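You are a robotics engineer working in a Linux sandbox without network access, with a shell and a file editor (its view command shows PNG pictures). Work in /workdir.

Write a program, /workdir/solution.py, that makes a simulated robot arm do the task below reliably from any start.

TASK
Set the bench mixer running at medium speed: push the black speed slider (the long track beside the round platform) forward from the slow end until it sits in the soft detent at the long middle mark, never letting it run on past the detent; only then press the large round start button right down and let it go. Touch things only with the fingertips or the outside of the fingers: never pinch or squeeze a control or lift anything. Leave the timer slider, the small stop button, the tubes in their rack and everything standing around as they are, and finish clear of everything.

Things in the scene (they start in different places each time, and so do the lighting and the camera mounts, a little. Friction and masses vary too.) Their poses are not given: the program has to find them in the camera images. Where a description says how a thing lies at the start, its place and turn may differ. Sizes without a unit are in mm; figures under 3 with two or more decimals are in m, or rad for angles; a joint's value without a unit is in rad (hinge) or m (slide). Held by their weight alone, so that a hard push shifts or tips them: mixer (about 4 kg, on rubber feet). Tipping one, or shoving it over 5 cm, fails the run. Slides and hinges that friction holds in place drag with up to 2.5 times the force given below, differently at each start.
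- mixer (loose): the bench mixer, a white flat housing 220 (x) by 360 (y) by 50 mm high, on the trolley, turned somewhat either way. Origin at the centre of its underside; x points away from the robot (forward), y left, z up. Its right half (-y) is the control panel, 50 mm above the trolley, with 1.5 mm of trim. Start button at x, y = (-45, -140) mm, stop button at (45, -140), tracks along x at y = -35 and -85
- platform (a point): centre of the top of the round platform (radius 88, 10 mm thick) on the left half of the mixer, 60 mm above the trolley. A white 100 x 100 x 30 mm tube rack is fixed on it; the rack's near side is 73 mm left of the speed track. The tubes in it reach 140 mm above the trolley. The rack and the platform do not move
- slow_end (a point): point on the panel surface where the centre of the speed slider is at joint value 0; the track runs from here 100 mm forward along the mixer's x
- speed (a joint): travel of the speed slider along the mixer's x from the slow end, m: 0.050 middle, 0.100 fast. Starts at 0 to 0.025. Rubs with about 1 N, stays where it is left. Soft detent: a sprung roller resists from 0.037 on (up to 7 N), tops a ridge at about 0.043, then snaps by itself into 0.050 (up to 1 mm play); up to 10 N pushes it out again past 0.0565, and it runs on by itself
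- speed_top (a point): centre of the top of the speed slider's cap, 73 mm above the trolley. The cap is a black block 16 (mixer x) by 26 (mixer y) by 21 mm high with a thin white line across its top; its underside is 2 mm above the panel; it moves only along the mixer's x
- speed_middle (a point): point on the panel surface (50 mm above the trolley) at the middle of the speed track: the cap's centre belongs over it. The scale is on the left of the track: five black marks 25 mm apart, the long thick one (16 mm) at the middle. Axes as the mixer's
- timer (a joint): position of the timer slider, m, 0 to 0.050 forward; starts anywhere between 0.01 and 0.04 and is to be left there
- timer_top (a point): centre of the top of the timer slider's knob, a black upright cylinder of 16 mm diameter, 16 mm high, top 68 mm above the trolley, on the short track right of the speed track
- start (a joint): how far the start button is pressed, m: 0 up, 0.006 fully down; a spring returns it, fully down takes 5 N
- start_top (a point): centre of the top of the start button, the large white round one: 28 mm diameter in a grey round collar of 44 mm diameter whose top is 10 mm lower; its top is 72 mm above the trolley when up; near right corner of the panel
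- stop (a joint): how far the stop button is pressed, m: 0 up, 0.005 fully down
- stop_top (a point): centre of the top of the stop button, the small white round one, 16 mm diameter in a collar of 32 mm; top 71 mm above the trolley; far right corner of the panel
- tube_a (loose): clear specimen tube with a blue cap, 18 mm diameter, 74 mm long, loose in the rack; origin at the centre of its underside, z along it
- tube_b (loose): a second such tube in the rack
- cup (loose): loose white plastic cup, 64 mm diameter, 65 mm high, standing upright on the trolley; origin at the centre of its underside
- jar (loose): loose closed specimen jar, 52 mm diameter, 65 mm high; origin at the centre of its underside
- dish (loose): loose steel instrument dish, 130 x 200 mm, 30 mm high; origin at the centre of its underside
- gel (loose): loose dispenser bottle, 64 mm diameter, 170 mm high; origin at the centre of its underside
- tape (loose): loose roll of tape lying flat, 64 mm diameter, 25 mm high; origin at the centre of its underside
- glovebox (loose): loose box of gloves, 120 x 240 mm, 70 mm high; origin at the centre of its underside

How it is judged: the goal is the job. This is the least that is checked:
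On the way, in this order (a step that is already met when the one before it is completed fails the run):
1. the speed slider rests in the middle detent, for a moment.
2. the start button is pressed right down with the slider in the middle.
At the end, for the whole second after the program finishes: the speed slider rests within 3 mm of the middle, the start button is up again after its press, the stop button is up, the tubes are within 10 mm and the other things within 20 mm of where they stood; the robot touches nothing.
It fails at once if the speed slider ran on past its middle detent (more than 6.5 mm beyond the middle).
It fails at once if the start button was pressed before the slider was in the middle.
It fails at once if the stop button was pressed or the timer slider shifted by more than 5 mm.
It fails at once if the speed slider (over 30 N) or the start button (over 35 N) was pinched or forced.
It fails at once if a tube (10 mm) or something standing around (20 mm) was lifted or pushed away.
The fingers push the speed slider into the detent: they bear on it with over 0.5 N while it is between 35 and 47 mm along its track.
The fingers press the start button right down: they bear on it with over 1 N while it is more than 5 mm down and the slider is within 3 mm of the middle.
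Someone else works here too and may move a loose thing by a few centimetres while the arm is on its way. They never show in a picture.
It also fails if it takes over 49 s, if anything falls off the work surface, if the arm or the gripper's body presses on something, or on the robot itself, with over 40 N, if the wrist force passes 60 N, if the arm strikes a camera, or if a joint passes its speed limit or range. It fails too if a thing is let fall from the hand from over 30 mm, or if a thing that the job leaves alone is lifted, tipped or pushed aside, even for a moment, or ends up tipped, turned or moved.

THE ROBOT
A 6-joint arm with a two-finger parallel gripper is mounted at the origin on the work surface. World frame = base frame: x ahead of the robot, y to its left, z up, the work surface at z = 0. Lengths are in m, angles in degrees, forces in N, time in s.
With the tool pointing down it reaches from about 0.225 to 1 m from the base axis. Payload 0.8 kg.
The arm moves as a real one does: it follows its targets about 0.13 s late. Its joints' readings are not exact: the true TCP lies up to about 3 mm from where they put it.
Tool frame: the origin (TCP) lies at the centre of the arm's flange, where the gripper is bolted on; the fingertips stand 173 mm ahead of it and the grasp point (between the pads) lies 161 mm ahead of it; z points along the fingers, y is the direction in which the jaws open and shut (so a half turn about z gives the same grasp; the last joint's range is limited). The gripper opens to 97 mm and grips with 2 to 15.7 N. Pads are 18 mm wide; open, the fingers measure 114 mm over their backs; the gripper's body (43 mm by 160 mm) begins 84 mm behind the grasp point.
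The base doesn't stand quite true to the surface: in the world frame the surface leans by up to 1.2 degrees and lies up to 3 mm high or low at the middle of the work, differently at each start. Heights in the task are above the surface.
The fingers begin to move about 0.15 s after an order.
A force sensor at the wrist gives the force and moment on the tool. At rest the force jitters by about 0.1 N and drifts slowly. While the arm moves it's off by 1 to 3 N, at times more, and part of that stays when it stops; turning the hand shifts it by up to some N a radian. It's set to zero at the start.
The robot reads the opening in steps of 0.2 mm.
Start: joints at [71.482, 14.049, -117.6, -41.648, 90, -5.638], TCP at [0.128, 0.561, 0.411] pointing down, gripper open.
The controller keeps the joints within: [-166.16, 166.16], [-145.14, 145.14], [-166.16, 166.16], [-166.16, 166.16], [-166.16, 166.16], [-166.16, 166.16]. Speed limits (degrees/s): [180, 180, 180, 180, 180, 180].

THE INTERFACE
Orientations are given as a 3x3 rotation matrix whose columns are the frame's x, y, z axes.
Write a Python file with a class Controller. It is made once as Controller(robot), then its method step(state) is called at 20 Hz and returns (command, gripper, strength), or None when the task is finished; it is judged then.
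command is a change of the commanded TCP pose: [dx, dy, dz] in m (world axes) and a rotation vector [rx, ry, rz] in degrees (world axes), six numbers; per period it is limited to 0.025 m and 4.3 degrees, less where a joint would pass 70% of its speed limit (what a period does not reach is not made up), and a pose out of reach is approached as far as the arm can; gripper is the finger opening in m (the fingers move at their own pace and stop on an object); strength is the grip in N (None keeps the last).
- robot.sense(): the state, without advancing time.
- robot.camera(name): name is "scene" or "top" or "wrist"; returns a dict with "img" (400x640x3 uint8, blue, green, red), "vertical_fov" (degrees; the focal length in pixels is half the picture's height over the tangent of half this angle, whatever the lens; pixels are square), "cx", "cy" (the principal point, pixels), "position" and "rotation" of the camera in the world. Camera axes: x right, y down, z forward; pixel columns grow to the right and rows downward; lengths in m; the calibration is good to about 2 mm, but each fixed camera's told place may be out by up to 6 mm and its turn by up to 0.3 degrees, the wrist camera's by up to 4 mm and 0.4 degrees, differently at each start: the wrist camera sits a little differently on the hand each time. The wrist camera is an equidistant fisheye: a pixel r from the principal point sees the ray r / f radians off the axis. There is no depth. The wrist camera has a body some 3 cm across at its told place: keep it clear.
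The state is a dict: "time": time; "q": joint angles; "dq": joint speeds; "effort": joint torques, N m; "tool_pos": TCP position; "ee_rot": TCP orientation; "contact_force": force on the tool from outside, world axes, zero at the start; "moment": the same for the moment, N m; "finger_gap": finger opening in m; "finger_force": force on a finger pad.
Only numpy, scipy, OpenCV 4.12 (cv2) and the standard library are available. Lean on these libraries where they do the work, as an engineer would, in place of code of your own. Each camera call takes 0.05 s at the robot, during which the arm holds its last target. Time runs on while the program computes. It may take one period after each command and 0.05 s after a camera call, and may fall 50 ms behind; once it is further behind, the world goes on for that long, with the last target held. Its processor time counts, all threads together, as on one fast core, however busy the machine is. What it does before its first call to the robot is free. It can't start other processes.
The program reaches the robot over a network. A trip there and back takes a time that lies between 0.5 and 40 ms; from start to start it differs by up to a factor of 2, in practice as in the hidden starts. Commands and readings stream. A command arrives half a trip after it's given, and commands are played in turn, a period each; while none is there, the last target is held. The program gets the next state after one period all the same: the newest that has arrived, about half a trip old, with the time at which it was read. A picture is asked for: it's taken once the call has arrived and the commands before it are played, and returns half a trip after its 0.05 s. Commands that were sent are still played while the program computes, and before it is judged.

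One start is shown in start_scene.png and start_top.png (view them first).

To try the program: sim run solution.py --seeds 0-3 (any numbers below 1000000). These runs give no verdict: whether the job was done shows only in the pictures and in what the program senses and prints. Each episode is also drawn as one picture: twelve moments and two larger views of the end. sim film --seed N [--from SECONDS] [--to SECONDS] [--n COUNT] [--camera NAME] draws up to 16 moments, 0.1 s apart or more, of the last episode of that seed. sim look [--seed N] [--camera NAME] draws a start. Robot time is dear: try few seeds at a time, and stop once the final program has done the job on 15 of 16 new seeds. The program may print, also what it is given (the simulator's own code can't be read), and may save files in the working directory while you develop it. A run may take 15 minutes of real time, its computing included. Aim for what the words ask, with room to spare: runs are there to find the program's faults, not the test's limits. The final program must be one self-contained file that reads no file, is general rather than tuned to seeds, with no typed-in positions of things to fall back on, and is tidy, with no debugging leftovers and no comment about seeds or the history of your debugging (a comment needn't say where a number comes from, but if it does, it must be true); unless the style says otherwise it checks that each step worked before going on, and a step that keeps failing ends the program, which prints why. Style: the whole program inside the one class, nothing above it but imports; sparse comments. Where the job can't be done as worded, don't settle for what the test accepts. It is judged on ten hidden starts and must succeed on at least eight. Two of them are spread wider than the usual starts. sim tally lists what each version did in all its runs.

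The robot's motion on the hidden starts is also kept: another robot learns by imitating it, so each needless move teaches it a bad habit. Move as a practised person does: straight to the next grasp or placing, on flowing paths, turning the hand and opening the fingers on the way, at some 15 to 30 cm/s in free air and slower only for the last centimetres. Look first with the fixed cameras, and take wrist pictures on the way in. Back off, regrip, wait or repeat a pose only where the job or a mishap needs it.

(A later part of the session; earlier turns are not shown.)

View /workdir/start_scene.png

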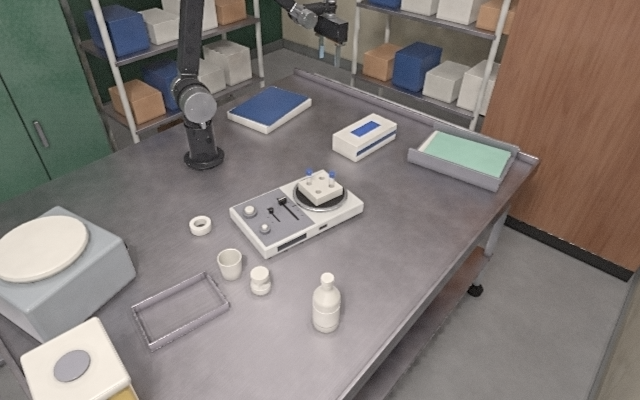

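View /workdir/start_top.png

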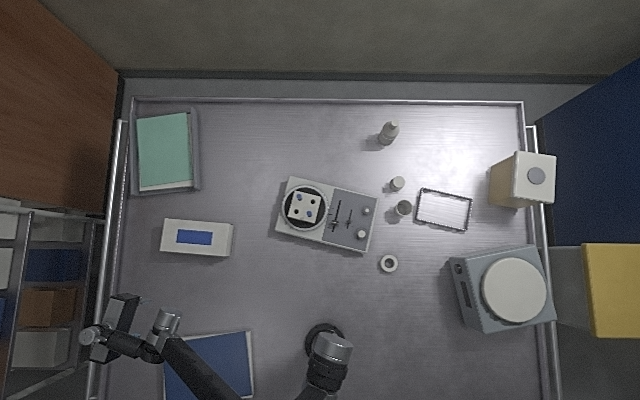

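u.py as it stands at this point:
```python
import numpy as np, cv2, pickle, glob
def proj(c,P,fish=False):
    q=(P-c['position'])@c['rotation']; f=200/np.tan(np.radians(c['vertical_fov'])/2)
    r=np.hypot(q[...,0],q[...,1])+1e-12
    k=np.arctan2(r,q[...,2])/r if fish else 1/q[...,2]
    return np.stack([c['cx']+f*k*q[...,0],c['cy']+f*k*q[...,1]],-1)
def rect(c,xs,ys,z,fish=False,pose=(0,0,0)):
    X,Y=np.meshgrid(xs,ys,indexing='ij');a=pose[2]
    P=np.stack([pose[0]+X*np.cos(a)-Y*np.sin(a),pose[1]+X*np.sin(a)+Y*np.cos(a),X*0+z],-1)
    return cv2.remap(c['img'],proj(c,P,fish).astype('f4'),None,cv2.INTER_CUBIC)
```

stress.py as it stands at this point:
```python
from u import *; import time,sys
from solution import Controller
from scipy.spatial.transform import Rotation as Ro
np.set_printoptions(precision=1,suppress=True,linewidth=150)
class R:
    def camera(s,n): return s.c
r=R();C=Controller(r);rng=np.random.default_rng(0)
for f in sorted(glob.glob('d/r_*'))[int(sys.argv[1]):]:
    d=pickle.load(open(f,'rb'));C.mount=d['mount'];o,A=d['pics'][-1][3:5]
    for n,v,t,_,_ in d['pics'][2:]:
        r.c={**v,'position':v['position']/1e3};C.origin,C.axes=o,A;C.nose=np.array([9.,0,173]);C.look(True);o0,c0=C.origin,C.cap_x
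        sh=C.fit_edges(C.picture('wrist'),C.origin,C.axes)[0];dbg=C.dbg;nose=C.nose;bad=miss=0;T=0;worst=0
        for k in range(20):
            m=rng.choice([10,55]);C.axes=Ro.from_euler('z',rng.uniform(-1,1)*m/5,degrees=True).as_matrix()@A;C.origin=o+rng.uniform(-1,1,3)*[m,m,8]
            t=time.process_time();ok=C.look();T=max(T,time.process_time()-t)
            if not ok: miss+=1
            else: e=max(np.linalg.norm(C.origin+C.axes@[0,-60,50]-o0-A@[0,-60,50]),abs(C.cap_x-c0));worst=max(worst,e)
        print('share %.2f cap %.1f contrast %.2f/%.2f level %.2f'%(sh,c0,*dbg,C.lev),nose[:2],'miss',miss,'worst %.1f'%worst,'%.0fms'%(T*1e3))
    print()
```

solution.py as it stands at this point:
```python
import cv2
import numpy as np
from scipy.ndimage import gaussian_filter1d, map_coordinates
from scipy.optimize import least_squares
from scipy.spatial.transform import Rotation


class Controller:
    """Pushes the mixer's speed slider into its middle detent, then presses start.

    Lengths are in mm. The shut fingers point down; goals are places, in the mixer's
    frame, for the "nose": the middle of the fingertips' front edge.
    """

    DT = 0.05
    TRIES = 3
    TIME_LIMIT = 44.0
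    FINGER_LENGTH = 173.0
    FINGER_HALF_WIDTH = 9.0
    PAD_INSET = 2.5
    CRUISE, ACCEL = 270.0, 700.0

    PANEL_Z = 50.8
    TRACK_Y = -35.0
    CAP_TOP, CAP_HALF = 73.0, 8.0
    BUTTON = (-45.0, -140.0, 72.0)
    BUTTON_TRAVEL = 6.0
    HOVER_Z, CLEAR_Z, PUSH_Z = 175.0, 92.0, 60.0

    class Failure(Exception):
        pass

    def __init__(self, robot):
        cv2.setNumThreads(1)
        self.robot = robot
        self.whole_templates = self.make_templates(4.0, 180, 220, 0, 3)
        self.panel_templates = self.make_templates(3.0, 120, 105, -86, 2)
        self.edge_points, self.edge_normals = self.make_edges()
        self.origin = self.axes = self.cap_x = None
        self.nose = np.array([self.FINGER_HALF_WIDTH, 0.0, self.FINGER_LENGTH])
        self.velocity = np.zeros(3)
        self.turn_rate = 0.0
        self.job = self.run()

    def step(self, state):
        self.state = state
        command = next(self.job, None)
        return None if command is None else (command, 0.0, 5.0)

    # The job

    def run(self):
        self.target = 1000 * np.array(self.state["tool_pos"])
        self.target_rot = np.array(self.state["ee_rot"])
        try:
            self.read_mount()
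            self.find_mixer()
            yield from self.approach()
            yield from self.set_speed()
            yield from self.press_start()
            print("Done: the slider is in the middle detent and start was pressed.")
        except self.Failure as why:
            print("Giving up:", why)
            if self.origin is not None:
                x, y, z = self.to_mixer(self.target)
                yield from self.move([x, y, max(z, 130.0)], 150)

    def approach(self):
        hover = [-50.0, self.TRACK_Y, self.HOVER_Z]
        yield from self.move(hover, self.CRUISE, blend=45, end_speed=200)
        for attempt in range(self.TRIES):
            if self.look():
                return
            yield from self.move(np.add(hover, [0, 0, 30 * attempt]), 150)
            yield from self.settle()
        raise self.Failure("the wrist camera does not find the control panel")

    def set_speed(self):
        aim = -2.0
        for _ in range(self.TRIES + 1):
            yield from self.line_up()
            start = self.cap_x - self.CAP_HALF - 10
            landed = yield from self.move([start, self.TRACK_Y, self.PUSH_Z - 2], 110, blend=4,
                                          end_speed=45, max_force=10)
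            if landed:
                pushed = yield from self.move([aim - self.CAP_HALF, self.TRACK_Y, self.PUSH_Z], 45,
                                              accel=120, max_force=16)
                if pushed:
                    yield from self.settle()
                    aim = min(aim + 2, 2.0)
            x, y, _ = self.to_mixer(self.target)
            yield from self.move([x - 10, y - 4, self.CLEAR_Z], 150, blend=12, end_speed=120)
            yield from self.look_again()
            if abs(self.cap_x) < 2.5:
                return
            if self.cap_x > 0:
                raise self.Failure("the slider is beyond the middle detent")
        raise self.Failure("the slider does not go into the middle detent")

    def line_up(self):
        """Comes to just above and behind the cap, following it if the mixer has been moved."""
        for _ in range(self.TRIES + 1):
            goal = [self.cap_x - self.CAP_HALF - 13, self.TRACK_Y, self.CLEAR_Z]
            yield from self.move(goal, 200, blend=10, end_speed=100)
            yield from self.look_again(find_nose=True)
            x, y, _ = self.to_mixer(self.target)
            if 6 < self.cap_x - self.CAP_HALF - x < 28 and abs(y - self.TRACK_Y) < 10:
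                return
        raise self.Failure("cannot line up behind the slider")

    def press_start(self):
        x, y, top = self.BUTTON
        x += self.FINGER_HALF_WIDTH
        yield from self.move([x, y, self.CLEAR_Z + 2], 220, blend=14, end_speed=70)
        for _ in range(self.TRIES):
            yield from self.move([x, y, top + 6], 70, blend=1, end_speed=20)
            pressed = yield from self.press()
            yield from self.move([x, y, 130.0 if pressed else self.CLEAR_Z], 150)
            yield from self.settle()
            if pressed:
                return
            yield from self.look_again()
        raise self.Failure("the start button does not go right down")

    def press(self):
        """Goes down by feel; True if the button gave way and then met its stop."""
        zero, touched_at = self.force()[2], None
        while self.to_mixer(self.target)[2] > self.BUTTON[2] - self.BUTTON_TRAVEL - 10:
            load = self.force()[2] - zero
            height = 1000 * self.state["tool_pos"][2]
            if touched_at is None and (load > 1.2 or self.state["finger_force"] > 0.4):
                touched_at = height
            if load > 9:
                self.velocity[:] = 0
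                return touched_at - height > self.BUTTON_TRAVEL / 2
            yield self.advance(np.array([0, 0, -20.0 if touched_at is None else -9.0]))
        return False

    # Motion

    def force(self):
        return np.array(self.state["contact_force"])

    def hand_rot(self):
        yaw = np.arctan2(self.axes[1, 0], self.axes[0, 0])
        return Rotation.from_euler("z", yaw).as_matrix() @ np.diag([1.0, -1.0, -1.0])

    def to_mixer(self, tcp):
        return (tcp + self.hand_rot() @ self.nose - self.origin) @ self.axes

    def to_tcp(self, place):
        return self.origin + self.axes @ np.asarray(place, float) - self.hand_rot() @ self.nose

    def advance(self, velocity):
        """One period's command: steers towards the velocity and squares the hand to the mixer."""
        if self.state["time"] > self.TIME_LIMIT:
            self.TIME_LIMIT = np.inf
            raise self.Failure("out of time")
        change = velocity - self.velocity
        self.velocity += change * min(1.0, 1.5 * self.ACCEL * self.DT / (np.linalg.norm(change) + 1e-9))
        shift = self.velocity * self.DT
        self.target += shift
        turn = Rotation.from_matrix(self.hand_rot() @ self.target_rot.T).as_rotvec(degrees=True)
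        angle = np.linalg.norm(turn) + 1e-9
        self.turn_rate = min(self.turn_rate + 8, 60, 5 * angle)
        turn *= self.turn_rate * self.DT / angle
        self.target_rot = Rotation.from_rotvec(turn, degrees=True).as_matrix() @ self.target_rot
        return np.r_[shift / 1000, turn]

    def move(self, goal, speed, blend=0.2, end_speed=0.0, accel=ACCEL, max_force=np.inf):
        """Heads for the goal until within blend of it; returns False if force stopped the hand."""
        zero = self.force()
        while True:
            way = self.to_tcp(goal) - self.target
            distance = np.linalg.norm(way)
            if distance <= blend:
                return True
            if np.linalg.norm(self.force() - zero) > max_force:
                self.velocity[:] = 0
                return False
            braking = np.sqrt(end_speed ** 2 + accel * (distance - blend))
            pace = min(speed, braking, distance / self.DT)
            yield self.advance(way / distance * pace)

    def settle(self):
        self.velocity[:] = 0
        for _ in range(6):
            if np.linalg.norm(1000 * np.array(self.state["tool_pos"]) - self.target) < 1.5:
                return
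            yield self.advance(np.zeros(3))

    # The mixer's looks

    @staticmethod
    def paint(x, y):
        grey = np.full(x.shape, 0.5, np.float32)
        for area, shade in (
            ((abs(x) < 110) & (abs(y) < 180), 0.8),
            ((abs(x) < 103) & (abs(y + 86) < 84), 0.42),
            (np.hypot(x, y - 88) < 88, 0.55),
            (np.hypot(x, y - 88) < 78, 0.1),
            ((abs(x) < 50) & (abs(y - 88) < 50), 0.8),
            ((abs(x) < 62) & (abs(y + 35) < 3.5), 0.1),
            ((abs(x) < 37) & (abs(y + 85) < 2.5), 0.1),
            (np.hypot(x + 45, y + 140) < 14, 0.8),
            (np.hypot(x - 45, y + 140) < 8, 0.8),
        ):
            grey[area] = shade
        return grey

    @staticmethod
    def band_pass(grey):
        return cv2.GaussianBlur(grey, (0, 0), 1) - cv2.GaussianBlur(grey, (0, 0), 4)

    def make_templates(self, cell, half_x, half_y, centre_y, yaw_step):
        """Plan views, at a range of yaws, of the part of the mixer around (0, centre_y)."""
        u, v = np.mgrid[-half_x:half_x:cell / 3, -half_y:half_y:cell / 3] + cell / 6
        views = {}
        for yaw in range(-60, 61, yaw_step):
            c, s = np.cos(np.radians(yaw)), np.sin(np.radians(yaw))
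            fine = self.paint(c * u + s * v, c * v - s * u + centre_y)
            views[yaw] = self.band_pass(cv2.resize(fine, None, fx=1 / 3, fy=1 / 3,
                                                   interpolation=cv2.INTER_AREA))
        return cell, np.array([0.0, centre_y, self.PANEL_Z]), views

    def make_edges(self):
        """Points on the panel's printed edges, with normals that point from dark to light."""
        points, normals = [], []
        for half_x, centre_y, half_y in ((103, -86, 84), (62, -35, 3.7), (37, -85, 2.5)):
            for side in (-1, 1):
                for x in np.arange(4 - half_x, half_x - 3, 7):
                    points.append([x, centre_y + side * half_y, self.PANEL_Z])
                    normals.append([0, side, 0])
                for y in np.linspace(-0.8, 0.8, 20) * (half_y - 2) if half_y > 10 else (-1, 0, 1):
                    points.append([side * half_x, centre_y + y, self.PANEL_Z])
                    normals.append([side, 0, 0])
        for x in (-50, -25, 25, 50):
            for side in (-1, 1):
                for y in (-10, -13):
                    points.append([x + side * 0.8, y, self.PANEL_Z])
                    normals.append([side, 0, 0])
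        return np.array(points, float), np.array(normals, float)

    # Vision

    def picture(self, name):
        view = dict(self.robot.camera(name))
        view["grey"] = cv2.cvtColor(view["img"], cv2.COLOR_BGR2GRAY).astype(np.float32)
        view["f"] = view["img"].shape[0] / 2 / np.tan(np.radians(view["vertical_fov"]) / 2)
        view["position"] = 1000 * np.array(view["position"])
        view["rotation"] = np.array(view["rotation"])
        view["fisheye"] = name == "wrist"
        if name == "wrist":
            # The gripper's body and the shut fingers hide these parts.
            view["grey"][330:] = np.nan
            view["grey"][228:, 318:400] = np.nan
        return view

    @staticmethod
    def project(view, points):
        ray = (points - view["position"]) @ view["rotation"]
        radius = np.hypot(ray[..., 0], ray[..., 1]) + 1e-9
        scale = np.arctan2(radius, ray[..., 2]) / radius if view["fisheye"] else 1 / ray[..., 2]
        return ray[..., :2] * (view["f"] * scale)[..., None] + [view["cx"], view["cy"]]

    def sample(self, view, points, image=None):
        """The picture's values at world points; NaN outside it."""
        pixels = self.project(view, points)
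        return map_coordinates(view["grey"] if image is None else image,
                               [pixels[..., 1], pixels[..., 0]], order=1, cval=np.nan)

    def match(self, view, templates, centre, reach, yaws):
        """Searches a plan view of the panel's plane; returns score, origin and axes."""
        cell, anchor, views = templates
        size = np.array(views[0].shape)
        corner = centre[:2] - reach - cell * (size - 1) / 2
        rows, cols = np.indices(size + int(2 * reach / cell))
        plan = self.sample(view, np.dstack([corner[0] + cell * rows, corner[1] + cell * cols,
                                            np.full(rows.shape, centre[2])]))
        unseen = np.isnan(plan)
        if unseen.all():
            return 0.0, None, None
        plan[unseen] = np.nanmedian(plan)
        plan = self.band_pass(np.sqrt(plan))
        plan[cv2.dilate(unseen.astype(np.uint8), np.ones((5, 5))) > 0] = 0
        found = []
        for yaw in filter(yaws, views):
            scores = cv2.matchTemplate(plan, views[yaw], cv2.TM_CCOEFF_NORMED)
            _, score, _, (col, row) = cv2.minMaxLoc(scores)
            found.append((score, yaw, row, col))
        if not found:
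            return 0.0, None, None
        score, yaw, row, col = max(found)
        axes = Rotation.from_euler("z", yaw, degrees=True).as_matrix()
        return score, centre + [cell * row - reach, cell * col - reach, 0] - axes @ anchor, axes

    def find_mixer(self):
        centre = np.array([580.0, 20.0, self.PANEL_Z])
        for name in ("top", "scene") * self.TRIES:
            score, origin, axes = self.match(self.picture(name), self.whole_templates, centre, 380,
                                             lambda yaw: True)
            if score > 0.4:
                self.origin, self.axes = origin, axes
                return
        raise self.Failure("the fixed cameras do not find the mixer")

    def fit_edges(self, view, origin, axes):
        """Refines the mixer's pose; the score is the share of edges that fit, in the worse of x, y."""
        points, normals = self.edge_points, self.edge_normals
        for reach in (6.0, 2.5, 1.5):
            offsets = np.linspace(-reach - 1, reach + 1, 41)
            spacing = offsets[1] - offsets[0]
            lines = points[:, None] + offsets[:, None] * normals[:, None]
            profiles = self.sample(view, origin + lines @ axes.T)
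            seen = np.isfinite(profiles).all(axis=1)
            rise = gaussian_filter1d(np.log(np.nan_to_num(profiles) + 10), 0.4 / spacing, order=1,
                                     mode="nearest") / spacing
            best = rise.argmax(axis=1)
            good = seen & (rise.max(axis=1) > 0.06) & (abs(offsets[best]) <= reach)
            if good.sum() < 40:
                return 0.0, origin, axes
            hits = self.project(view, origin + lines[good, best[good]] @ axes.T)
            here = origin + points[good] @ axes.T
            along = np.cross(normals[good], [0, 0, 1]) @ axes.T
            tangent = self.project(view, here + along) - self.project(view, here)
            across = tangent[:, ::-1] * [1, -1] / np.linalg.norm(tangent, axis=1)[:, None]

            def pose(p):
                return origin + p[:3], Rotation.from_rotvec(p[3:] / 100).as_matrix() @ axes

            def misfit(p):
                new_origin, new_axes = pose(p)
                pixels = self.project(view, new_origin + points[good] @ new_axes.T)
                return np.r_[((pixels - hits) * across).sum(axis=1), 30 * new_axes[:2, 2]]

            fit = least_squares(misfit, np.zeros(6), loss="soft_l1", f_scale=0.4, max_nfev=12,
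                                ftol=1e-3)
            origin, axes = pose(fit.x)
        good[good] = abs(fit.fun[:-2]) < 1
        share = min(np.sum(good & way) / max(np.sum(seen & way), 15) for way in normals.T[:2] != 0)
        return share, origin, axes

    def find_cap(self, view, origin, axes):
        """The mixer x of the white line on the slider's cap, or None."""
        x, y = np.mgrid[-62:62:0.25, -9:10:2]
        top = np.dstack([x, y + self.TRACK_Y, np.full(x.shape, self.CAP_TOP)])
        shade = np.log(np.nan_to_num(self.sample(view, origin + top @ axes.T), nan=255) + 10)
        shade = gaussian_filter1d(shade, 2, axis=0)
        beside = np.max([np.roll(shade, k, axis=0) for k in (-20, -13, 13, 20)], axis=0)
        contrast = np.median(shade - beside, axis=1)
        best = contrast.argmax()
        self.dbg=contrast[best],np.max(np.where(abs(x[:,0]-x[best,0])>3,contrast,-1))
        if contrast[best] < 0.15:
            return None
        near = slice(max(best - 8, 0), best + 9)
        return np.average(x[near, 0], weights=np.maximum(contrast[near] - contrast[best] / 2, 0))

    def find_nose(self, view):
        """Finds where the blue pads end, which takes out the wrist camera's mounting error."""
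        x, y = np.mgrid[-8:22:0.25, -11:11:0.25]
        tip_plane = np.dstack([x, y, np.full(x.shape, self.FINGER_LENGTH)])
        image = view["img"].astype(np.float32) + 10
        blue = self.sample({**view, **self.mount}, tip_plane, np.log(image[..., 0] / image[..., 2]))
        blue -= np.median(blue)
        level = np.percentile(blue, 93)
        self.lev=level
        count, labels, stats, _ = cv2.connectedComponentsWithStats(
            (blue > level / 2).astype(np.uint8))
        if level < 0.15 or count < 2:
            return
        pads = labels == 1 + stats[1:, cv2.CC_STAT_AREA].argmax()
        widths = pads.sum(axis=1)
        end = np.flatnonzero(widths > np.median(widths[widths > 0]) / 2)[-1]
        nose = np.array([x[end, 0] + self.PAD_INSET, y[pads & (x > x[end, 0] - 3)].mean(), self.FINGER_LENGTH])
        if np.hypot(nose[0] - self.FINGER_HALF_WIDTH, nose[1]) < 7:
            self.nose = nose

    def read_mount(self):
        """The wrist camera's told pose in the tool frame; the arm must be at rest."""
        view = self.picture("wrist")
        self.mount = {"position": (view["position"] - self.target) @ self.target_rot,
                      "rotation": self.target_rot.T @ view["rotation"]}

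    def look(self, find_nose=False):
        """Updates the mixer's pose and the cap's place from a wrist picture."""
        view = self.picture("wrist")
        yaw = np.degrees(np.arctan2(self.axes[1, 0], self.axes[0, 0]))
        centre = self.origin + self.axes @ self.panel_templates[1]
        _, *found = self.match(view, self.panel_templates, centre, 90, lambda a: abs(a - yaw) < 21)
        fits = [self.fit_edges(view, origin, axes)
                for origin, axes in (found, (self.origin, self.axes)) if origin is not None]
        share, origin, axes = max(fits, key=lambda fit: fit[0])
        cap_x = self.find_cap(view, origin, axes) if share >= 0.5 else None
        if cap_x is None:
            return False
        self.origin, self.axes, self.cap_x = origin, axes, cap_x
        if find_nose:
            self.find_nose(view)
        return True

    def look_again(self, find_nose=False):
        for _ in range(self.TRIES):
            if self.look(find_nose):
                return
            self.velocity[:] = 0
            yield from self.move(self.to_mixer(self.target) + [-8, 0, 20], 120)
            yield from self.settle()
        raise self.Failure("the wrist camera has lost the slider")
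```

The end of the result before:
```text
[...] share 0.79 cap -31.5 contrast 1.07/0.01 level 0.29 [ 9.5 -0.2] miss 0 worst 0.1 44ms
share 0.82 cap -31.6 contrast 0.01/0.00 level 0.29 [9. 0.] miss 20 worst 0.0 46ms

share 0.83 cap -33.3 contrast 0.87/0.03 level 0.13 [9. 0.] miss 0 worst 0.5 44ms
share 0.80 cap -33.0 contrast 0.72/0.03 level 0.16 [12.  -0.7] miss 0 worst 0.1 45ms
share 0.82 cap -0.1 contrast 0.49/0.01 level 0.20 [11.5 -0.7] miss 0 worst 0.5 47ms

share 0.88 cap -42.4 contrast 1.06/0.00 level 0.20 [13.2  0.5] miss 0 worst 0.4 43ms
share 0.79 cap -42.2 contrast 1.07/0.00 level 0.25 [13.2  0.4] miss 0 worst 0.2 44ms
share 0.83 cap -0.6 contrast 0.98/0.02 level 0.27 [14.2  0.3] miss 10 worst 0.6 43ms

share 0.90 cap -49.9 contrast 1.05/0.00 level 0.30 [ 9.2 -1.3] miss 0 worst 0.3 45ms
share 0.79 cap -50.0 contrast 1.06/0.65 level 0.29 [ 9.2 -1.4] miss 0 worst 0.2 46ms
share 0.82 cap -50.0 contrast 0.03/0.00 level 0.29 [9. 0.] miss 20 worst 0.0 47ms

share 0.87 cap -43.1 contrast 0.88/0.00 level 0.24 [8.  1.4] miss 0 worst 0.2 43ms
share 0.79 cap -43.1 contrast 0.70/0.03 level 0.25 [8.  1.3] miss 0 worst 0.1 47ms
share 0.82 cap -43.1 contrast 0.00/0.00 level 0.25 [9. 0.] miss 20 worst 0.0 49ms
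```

```bash
cd /workdir; python3 - <<'E'
s=open('solution.py').read()
def rep(a,b):
    global s
    assert a in s,a
    s=s.replace(a,b)
rep('''        shade = np.log(np.nan_to_num(self.sample(view, origin + top @ axes.T), nan=255) + 10)
        shade = gaussian_filter1d(shade, 2, axis=0)
''','''        shade = self.sample(view, origin + top @ axes.T, view["img"].mean(axis=2))
        shade = gaussian_filter1d(np.log(np.nan_to_num(shade, nan=255) + 10), 2, axis=0)
        self.sh=shade
''')
rep("level < 0.15","level < 0.08")
rep("self.lev=level","self.lev=level;self.bl=blue")
open('solution.py','w').write(s)
E
python3 - <<'E'
from u import *
from solution import Controller
class R:
    def camera(s,n): return s.c
r=R();C=Controller(r);a=[];b=[]
for f in sorted(glob.glob('d/r_*')):
    d=pickle.load(open(f,'rb'));C.mount=d['mount'];o,A=d['pics'][-1][3:5]
    for n,v,t,_,_ in d['pics'][2:]:
        r.c={**v,'position':v['position']/1e3};C.origin,C.axes=o,A;C.look(True);print(np.round([C.cap_x,*C.dbg,*C.nose[:2]],2))
        a.append(cv2.resize(np.exp(C.sh[::-1])*1.5,(62,496)));b.append(cv2.resize(C.bl[::-1]/C.lev*150+60,(62,120)))
cv2.imwrite('m.png',np.vstack([np.hstack(a),np.hstack(b)]).clip(0,255).astype('u1'))
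E
```

View /workdir/m.png

```text
[-3.703e+01  7.400e-01  2.000e-02  7.750e+00 -2.960e+00]
[-3.698e+01  7.200e-01  3.000e-02  8.000e+00 -3.170e+00]
[-1.02  0.65  0.    7.5  -3.01]
[-3.518e+01  1.130e+00  2.000e-02  7.250e+00  2.200e-01]
[-35.4    1.1    0.     7.25   0.09]
[-0.26  1.07  0.02  8.   -0.18]
[-3.134e+01  1.090e+00  1.000e-02  9.500e+00 -1.000e-01]
[-3.154e+01  1.060e+00  1.000e-02  9.500e+00 -2.500e-01]
[-5.3e-01  9.3e-01  1.0e-02  1.1e+01 -3.4e-01]
[-3.329e+01  8.700e-01  3.000e-02  1.175e+01 -4.400e-01]
[-3.301e+01  7.200e-01  3.000e-02  1.200e+01 -7.500e-01]
[-0.74  0.72  0.03 11.5  -0.68]
[-42.41   1.06   0.    13.25   0.5 ]
[-42.21   1.07   0.    13.25   0.41]
[-0.63  0.98  0.03 14.25  0.34]
[-49.93   1.05   0.     9.25  -1.34]
[-50.02   1.06   0.66   9.25  -1.39]
[-0.2   1.05  0.03 10.5  -1.85]
[-43.14   0.88   0.     8.     1.39]
[-4.309e+01  7.000e-01  3.000e-02  8.000e+00  1.270e+00]
[-0.24  0.79  0.01  8.25  1.36]
```

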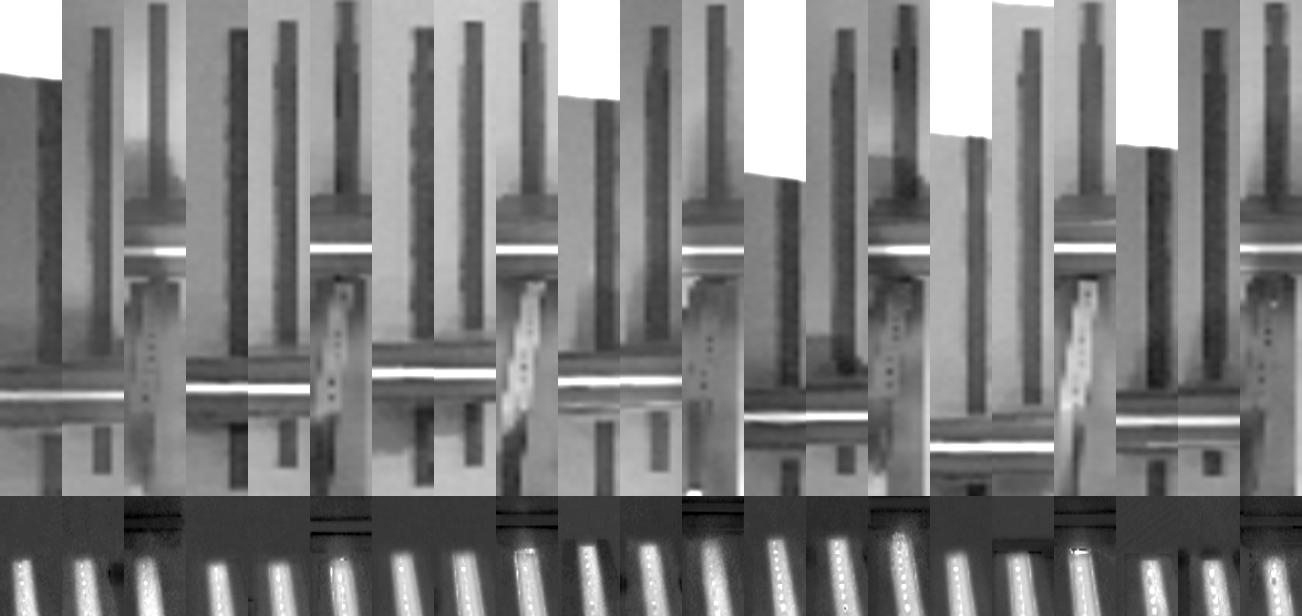

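```bash
cd /workdir; python3 - <<'E'
s=open('solution.py').read()
def rep(a,b):
    global s
    assert a in s,a
    s=s.replace(a,b)
a=s.index("        x, y = np.mgrid[-62:62");b=s.index("        best = contrast.argmax()")
s=s[:a]+'''        x, y = np.mgrid[-62:62:0.25, -9:10:2]
        top = np.dstack([x, y + self.TRACK_Y, np.full(x.shape, self.CAP_TOP)])
        grey = view["img"].mean(axis=2)
        line, *beside = (np.log(self.sample(view, origin + (top + [dx, 0, 0]) @ axes.T, grey) + 10)
                         for dx in (0, -5, -3.2, 3.2, 5))
        contrast = np.median(line - np.max(beside, axis=0), axis=1)
        contrast = gaussian_filter1d(np.nan_to_num(contrast), 2)
'''+s[b:]
rep("        self.dbg=contrast[best],np.max(np.where(abs(x[:,0]-x[best,0])>3,contrast,-1))\n","")
rep("contrast[best] < 0.15","contrast[best] < 0.2")
rep("        self.lev=level;self.bl=blue\n","")
rep("self.origin = self.axes = self.cap_x = None","self.state = self.target = self.target_rot = self.mount = None\n        self.origin = self.axes = self.cap_x = None\n        self.deadline = 44.0")
rep("    TIME_LIMIT = 44.0\n","")
s=s.replace("self.TIME_LIMIT","self.deadline")
rep('''    def match(self, view, templates, centre, reach, yaws):''','''    def match(self, view, templates, centre, reach, yaw=0.0, yaw_reach=90):''')
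rep('''        for yaw in filter(yaws, views):
            scores = cv2.matchTemplate(plan, views[yaw], cv2.TM_CCOEFF_NORMED)
            _, score, _, (col, row) = cv2.minMaxLoc(scores)
            found.append((score, yaw, row, col))
        if not found:
            return 0.0, None, None
''','''        for angle, template in views.items():
            if abs(angle - yaw) <= yaw_reach:
                scores = cv2.matchTemplate(plan, template, cv2.TM_CCOEFF_NORMED)
                _, score, _, (col, row) = cv2.minMaxLoc(scores)
                found.append((score, angle, row, col))
''')
rep('''centre, 380,
                                             lambda yaw: True)''','''centre, 380)''')
rep("centre, 90, lambda a: abs(a - yaw) < 21)","centre, 90, yaw, 20)")
rep('''        yaw = np.degrees(np.arctan2(self.axes[1, 0], self.axes[0, 0]))
        centre''','''        centre''')
rep("90, yaw, 20)","90, self.yaw(), 20)")
rep('''    def hand_rot(self):
        yaw = np.arctan2(self.axes[1, 0], self.axes[0, 0])
        return Rotation.from_euler("z", yaw).as_matrix() @ np.diag([1.0, -1.0, -1.0])
''','''    def yaw(self):
        return np.degrees(np.arctan2(self.axes[1, 0], self.axes[0, 0]))

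    def hand_rot(self):
        return Rotation.from_euler("xz", [180, self.yaw()], degrees=True).as_matrix()
''')
rep("        centre = np.array([580.0, 20.0, self.PANEL_Z])\n","        workspace_centre = np.array([580.0, 20.0, self.PANEL_Z])\n")
rep("self.whole_templates, centre, 380)","self.whole_templates,\n                                             workspace_centre, 380)")
rep('''        aim = -2.0
''','''        # The finger stops just short of the middle, and the detent draws the cap in.
        aim = -2.0
''')
rep('''"""Refines the mixer's pose; the score is the share of edges that fit, in the worse of x, y."""''','''"""Refines the mixer's pose; scores it by the share of x or y edges that fit, the lesser."""''')
open('solution.py','w').write(s)
E
sed -i "s/,dbg=C.dbg//; s/;dbg=C.dbg//; s/ contrast %.2f\/%.2f level %.2f'%(sh,c0,\*dbg,C.lev)/'%(sh,c0)/" stress.py; python3 stress.py 0
cat solution.py tail.py > fault.py; cat >> fault.py <<'E'
B2=Controller
class Controller(B2):
    n=0
    def find_mixer(s):
        super().find_mixer(); s.origin=s.origin+[35,-35,0]; s.axes=Rotation.from_euler('z',8,degrees=True).as_matrix()@s.axes
    def find_nose(s,v):
        super().find_nose(v); s.n+=1
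        if s.n==1: s.nose=s.nose+[8,0,0]
E
sim run fault.py --seeds 8
```

```text
share 0.85 cap -37.1 [ 7.8 -3. ] miss 0 worst 0.3 50ms
share 0.82 cap -37.0 [ 8.  -3.2] miss 0 worst 0.2 52ms
share 0.82 cap -1.0 [ 7.5 -3. ] miss 2 worst 0.3 51ms

share 0.85 cap -35.2 [7.2 0.2] miss 0 worst 0.2 50ms
share 0.78 cap -35.4 [7.2 0.1] miss 0 worst 0.0 50ms
share 0.82 cap -0.3 [ 8.  -0.2] miss 0 worst 0.3 52ms

share 0.83 cap -31.4 [ 9.5 -0.1] miss 0 worst 0.4 50ms
share 0.79 cap -31.6 [ 9.5 -0.2] miss 0 worst 0.1 50ms
share 0.82 cap -0.5 [11.  -0.3] miss 0 worst 0.4 52ms

share 0.83 cap -33.3 [11.8 -0.4] miss 0 worst 0.5 51ms
share 0.80 cap -33.0 [12.  -0.7] miss 0 worst 0.1 49ms
share 0.82 cap -0.7 [11.5 -0.7] miss 0 worst 0.5 52ms

share 0.88 cap -42.4 [13.2  0.5] miss 0 worst 0.4 49ms
share 0.79 cap -42.2 [13.2  0.4] miss 0 worst 0.2 53ms
share 0.83 cap -0.6 [14.2  0.3] miss 9 worst 0.6 52ms

share 0.90 cap -49.9 [ 9.2 -1.3] miss 0 worst 0.3 56ms
share 0.79 cap -50.0 [ 9.2 -1.4] miss 0 worst 0.2 50ms
share 0.82 cap -0.2 [10.5 -1.9] miss 0 worst 0.3 51ms

share 0.87 cap -43.2 [8.  1.4] miss 0 worst 0.2 48ms
share 0.79 cap -43.1 [8.  1.3] miss 0 worst 0.1 51ms
share 0.82 cap -0.2 [8.2 1.4] miss 5 worst 0.3 52ms

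seed 8: ran (9.81 s)
  peaks (forces smoothed over 0.04 s; joint_speed as a share of its limit): {'wrist_N': 15.49, 'joint_speed': 0.2}
  printed:
      match 0.76 [544.  80.   0.] 69ms
      match 0.54 [541.4  88.4  -0. ] 19ms
    t=2.66 look True ['0.88/12ms', '0.00/8ms'] [544.2  87.6   0.2] [-0.4  0.4  4.1] cap -32.4 nose [9. 0.] at [-34.9 -55.4 177.6]
      match 0.48 [541.7  88.    0.9] 20ms
    t=3.37 look True ['0.88/12ms', '0.88/8ms'] [544.3  88.    0.3] [-0.4  0.2  4.1] cap -32.3 nose [16.2 -1.9] at [-42.8 -37.8  99.5]
      match 0.46 [541.7  88.3   0.9] 16ms
    t=3.48 look True ['0.76/12ms', '0.68/8ms'] [544.5  88.2   0.9] [-0.2  0.1  4.2] cap -32.2 nose [ 8.2 -1.9] at [-54.8 -36.2  95.7]
      match 0.36 [541.9  88.4   1.2] 20ms
    t=5.44 look True ['0.82/12ms', '0.82/8ms'] [544.2  88.5   0.9] [-0.2  0.5  4.1] cap -0.8 nose [ 8.2 -1.9] at [-16.8 -38.   81. ]
    Done: the slider is in the middle detent and start was pressed.
seed 8 drawn, picture: /workdir/pics/film_11_8.png
1 run
```

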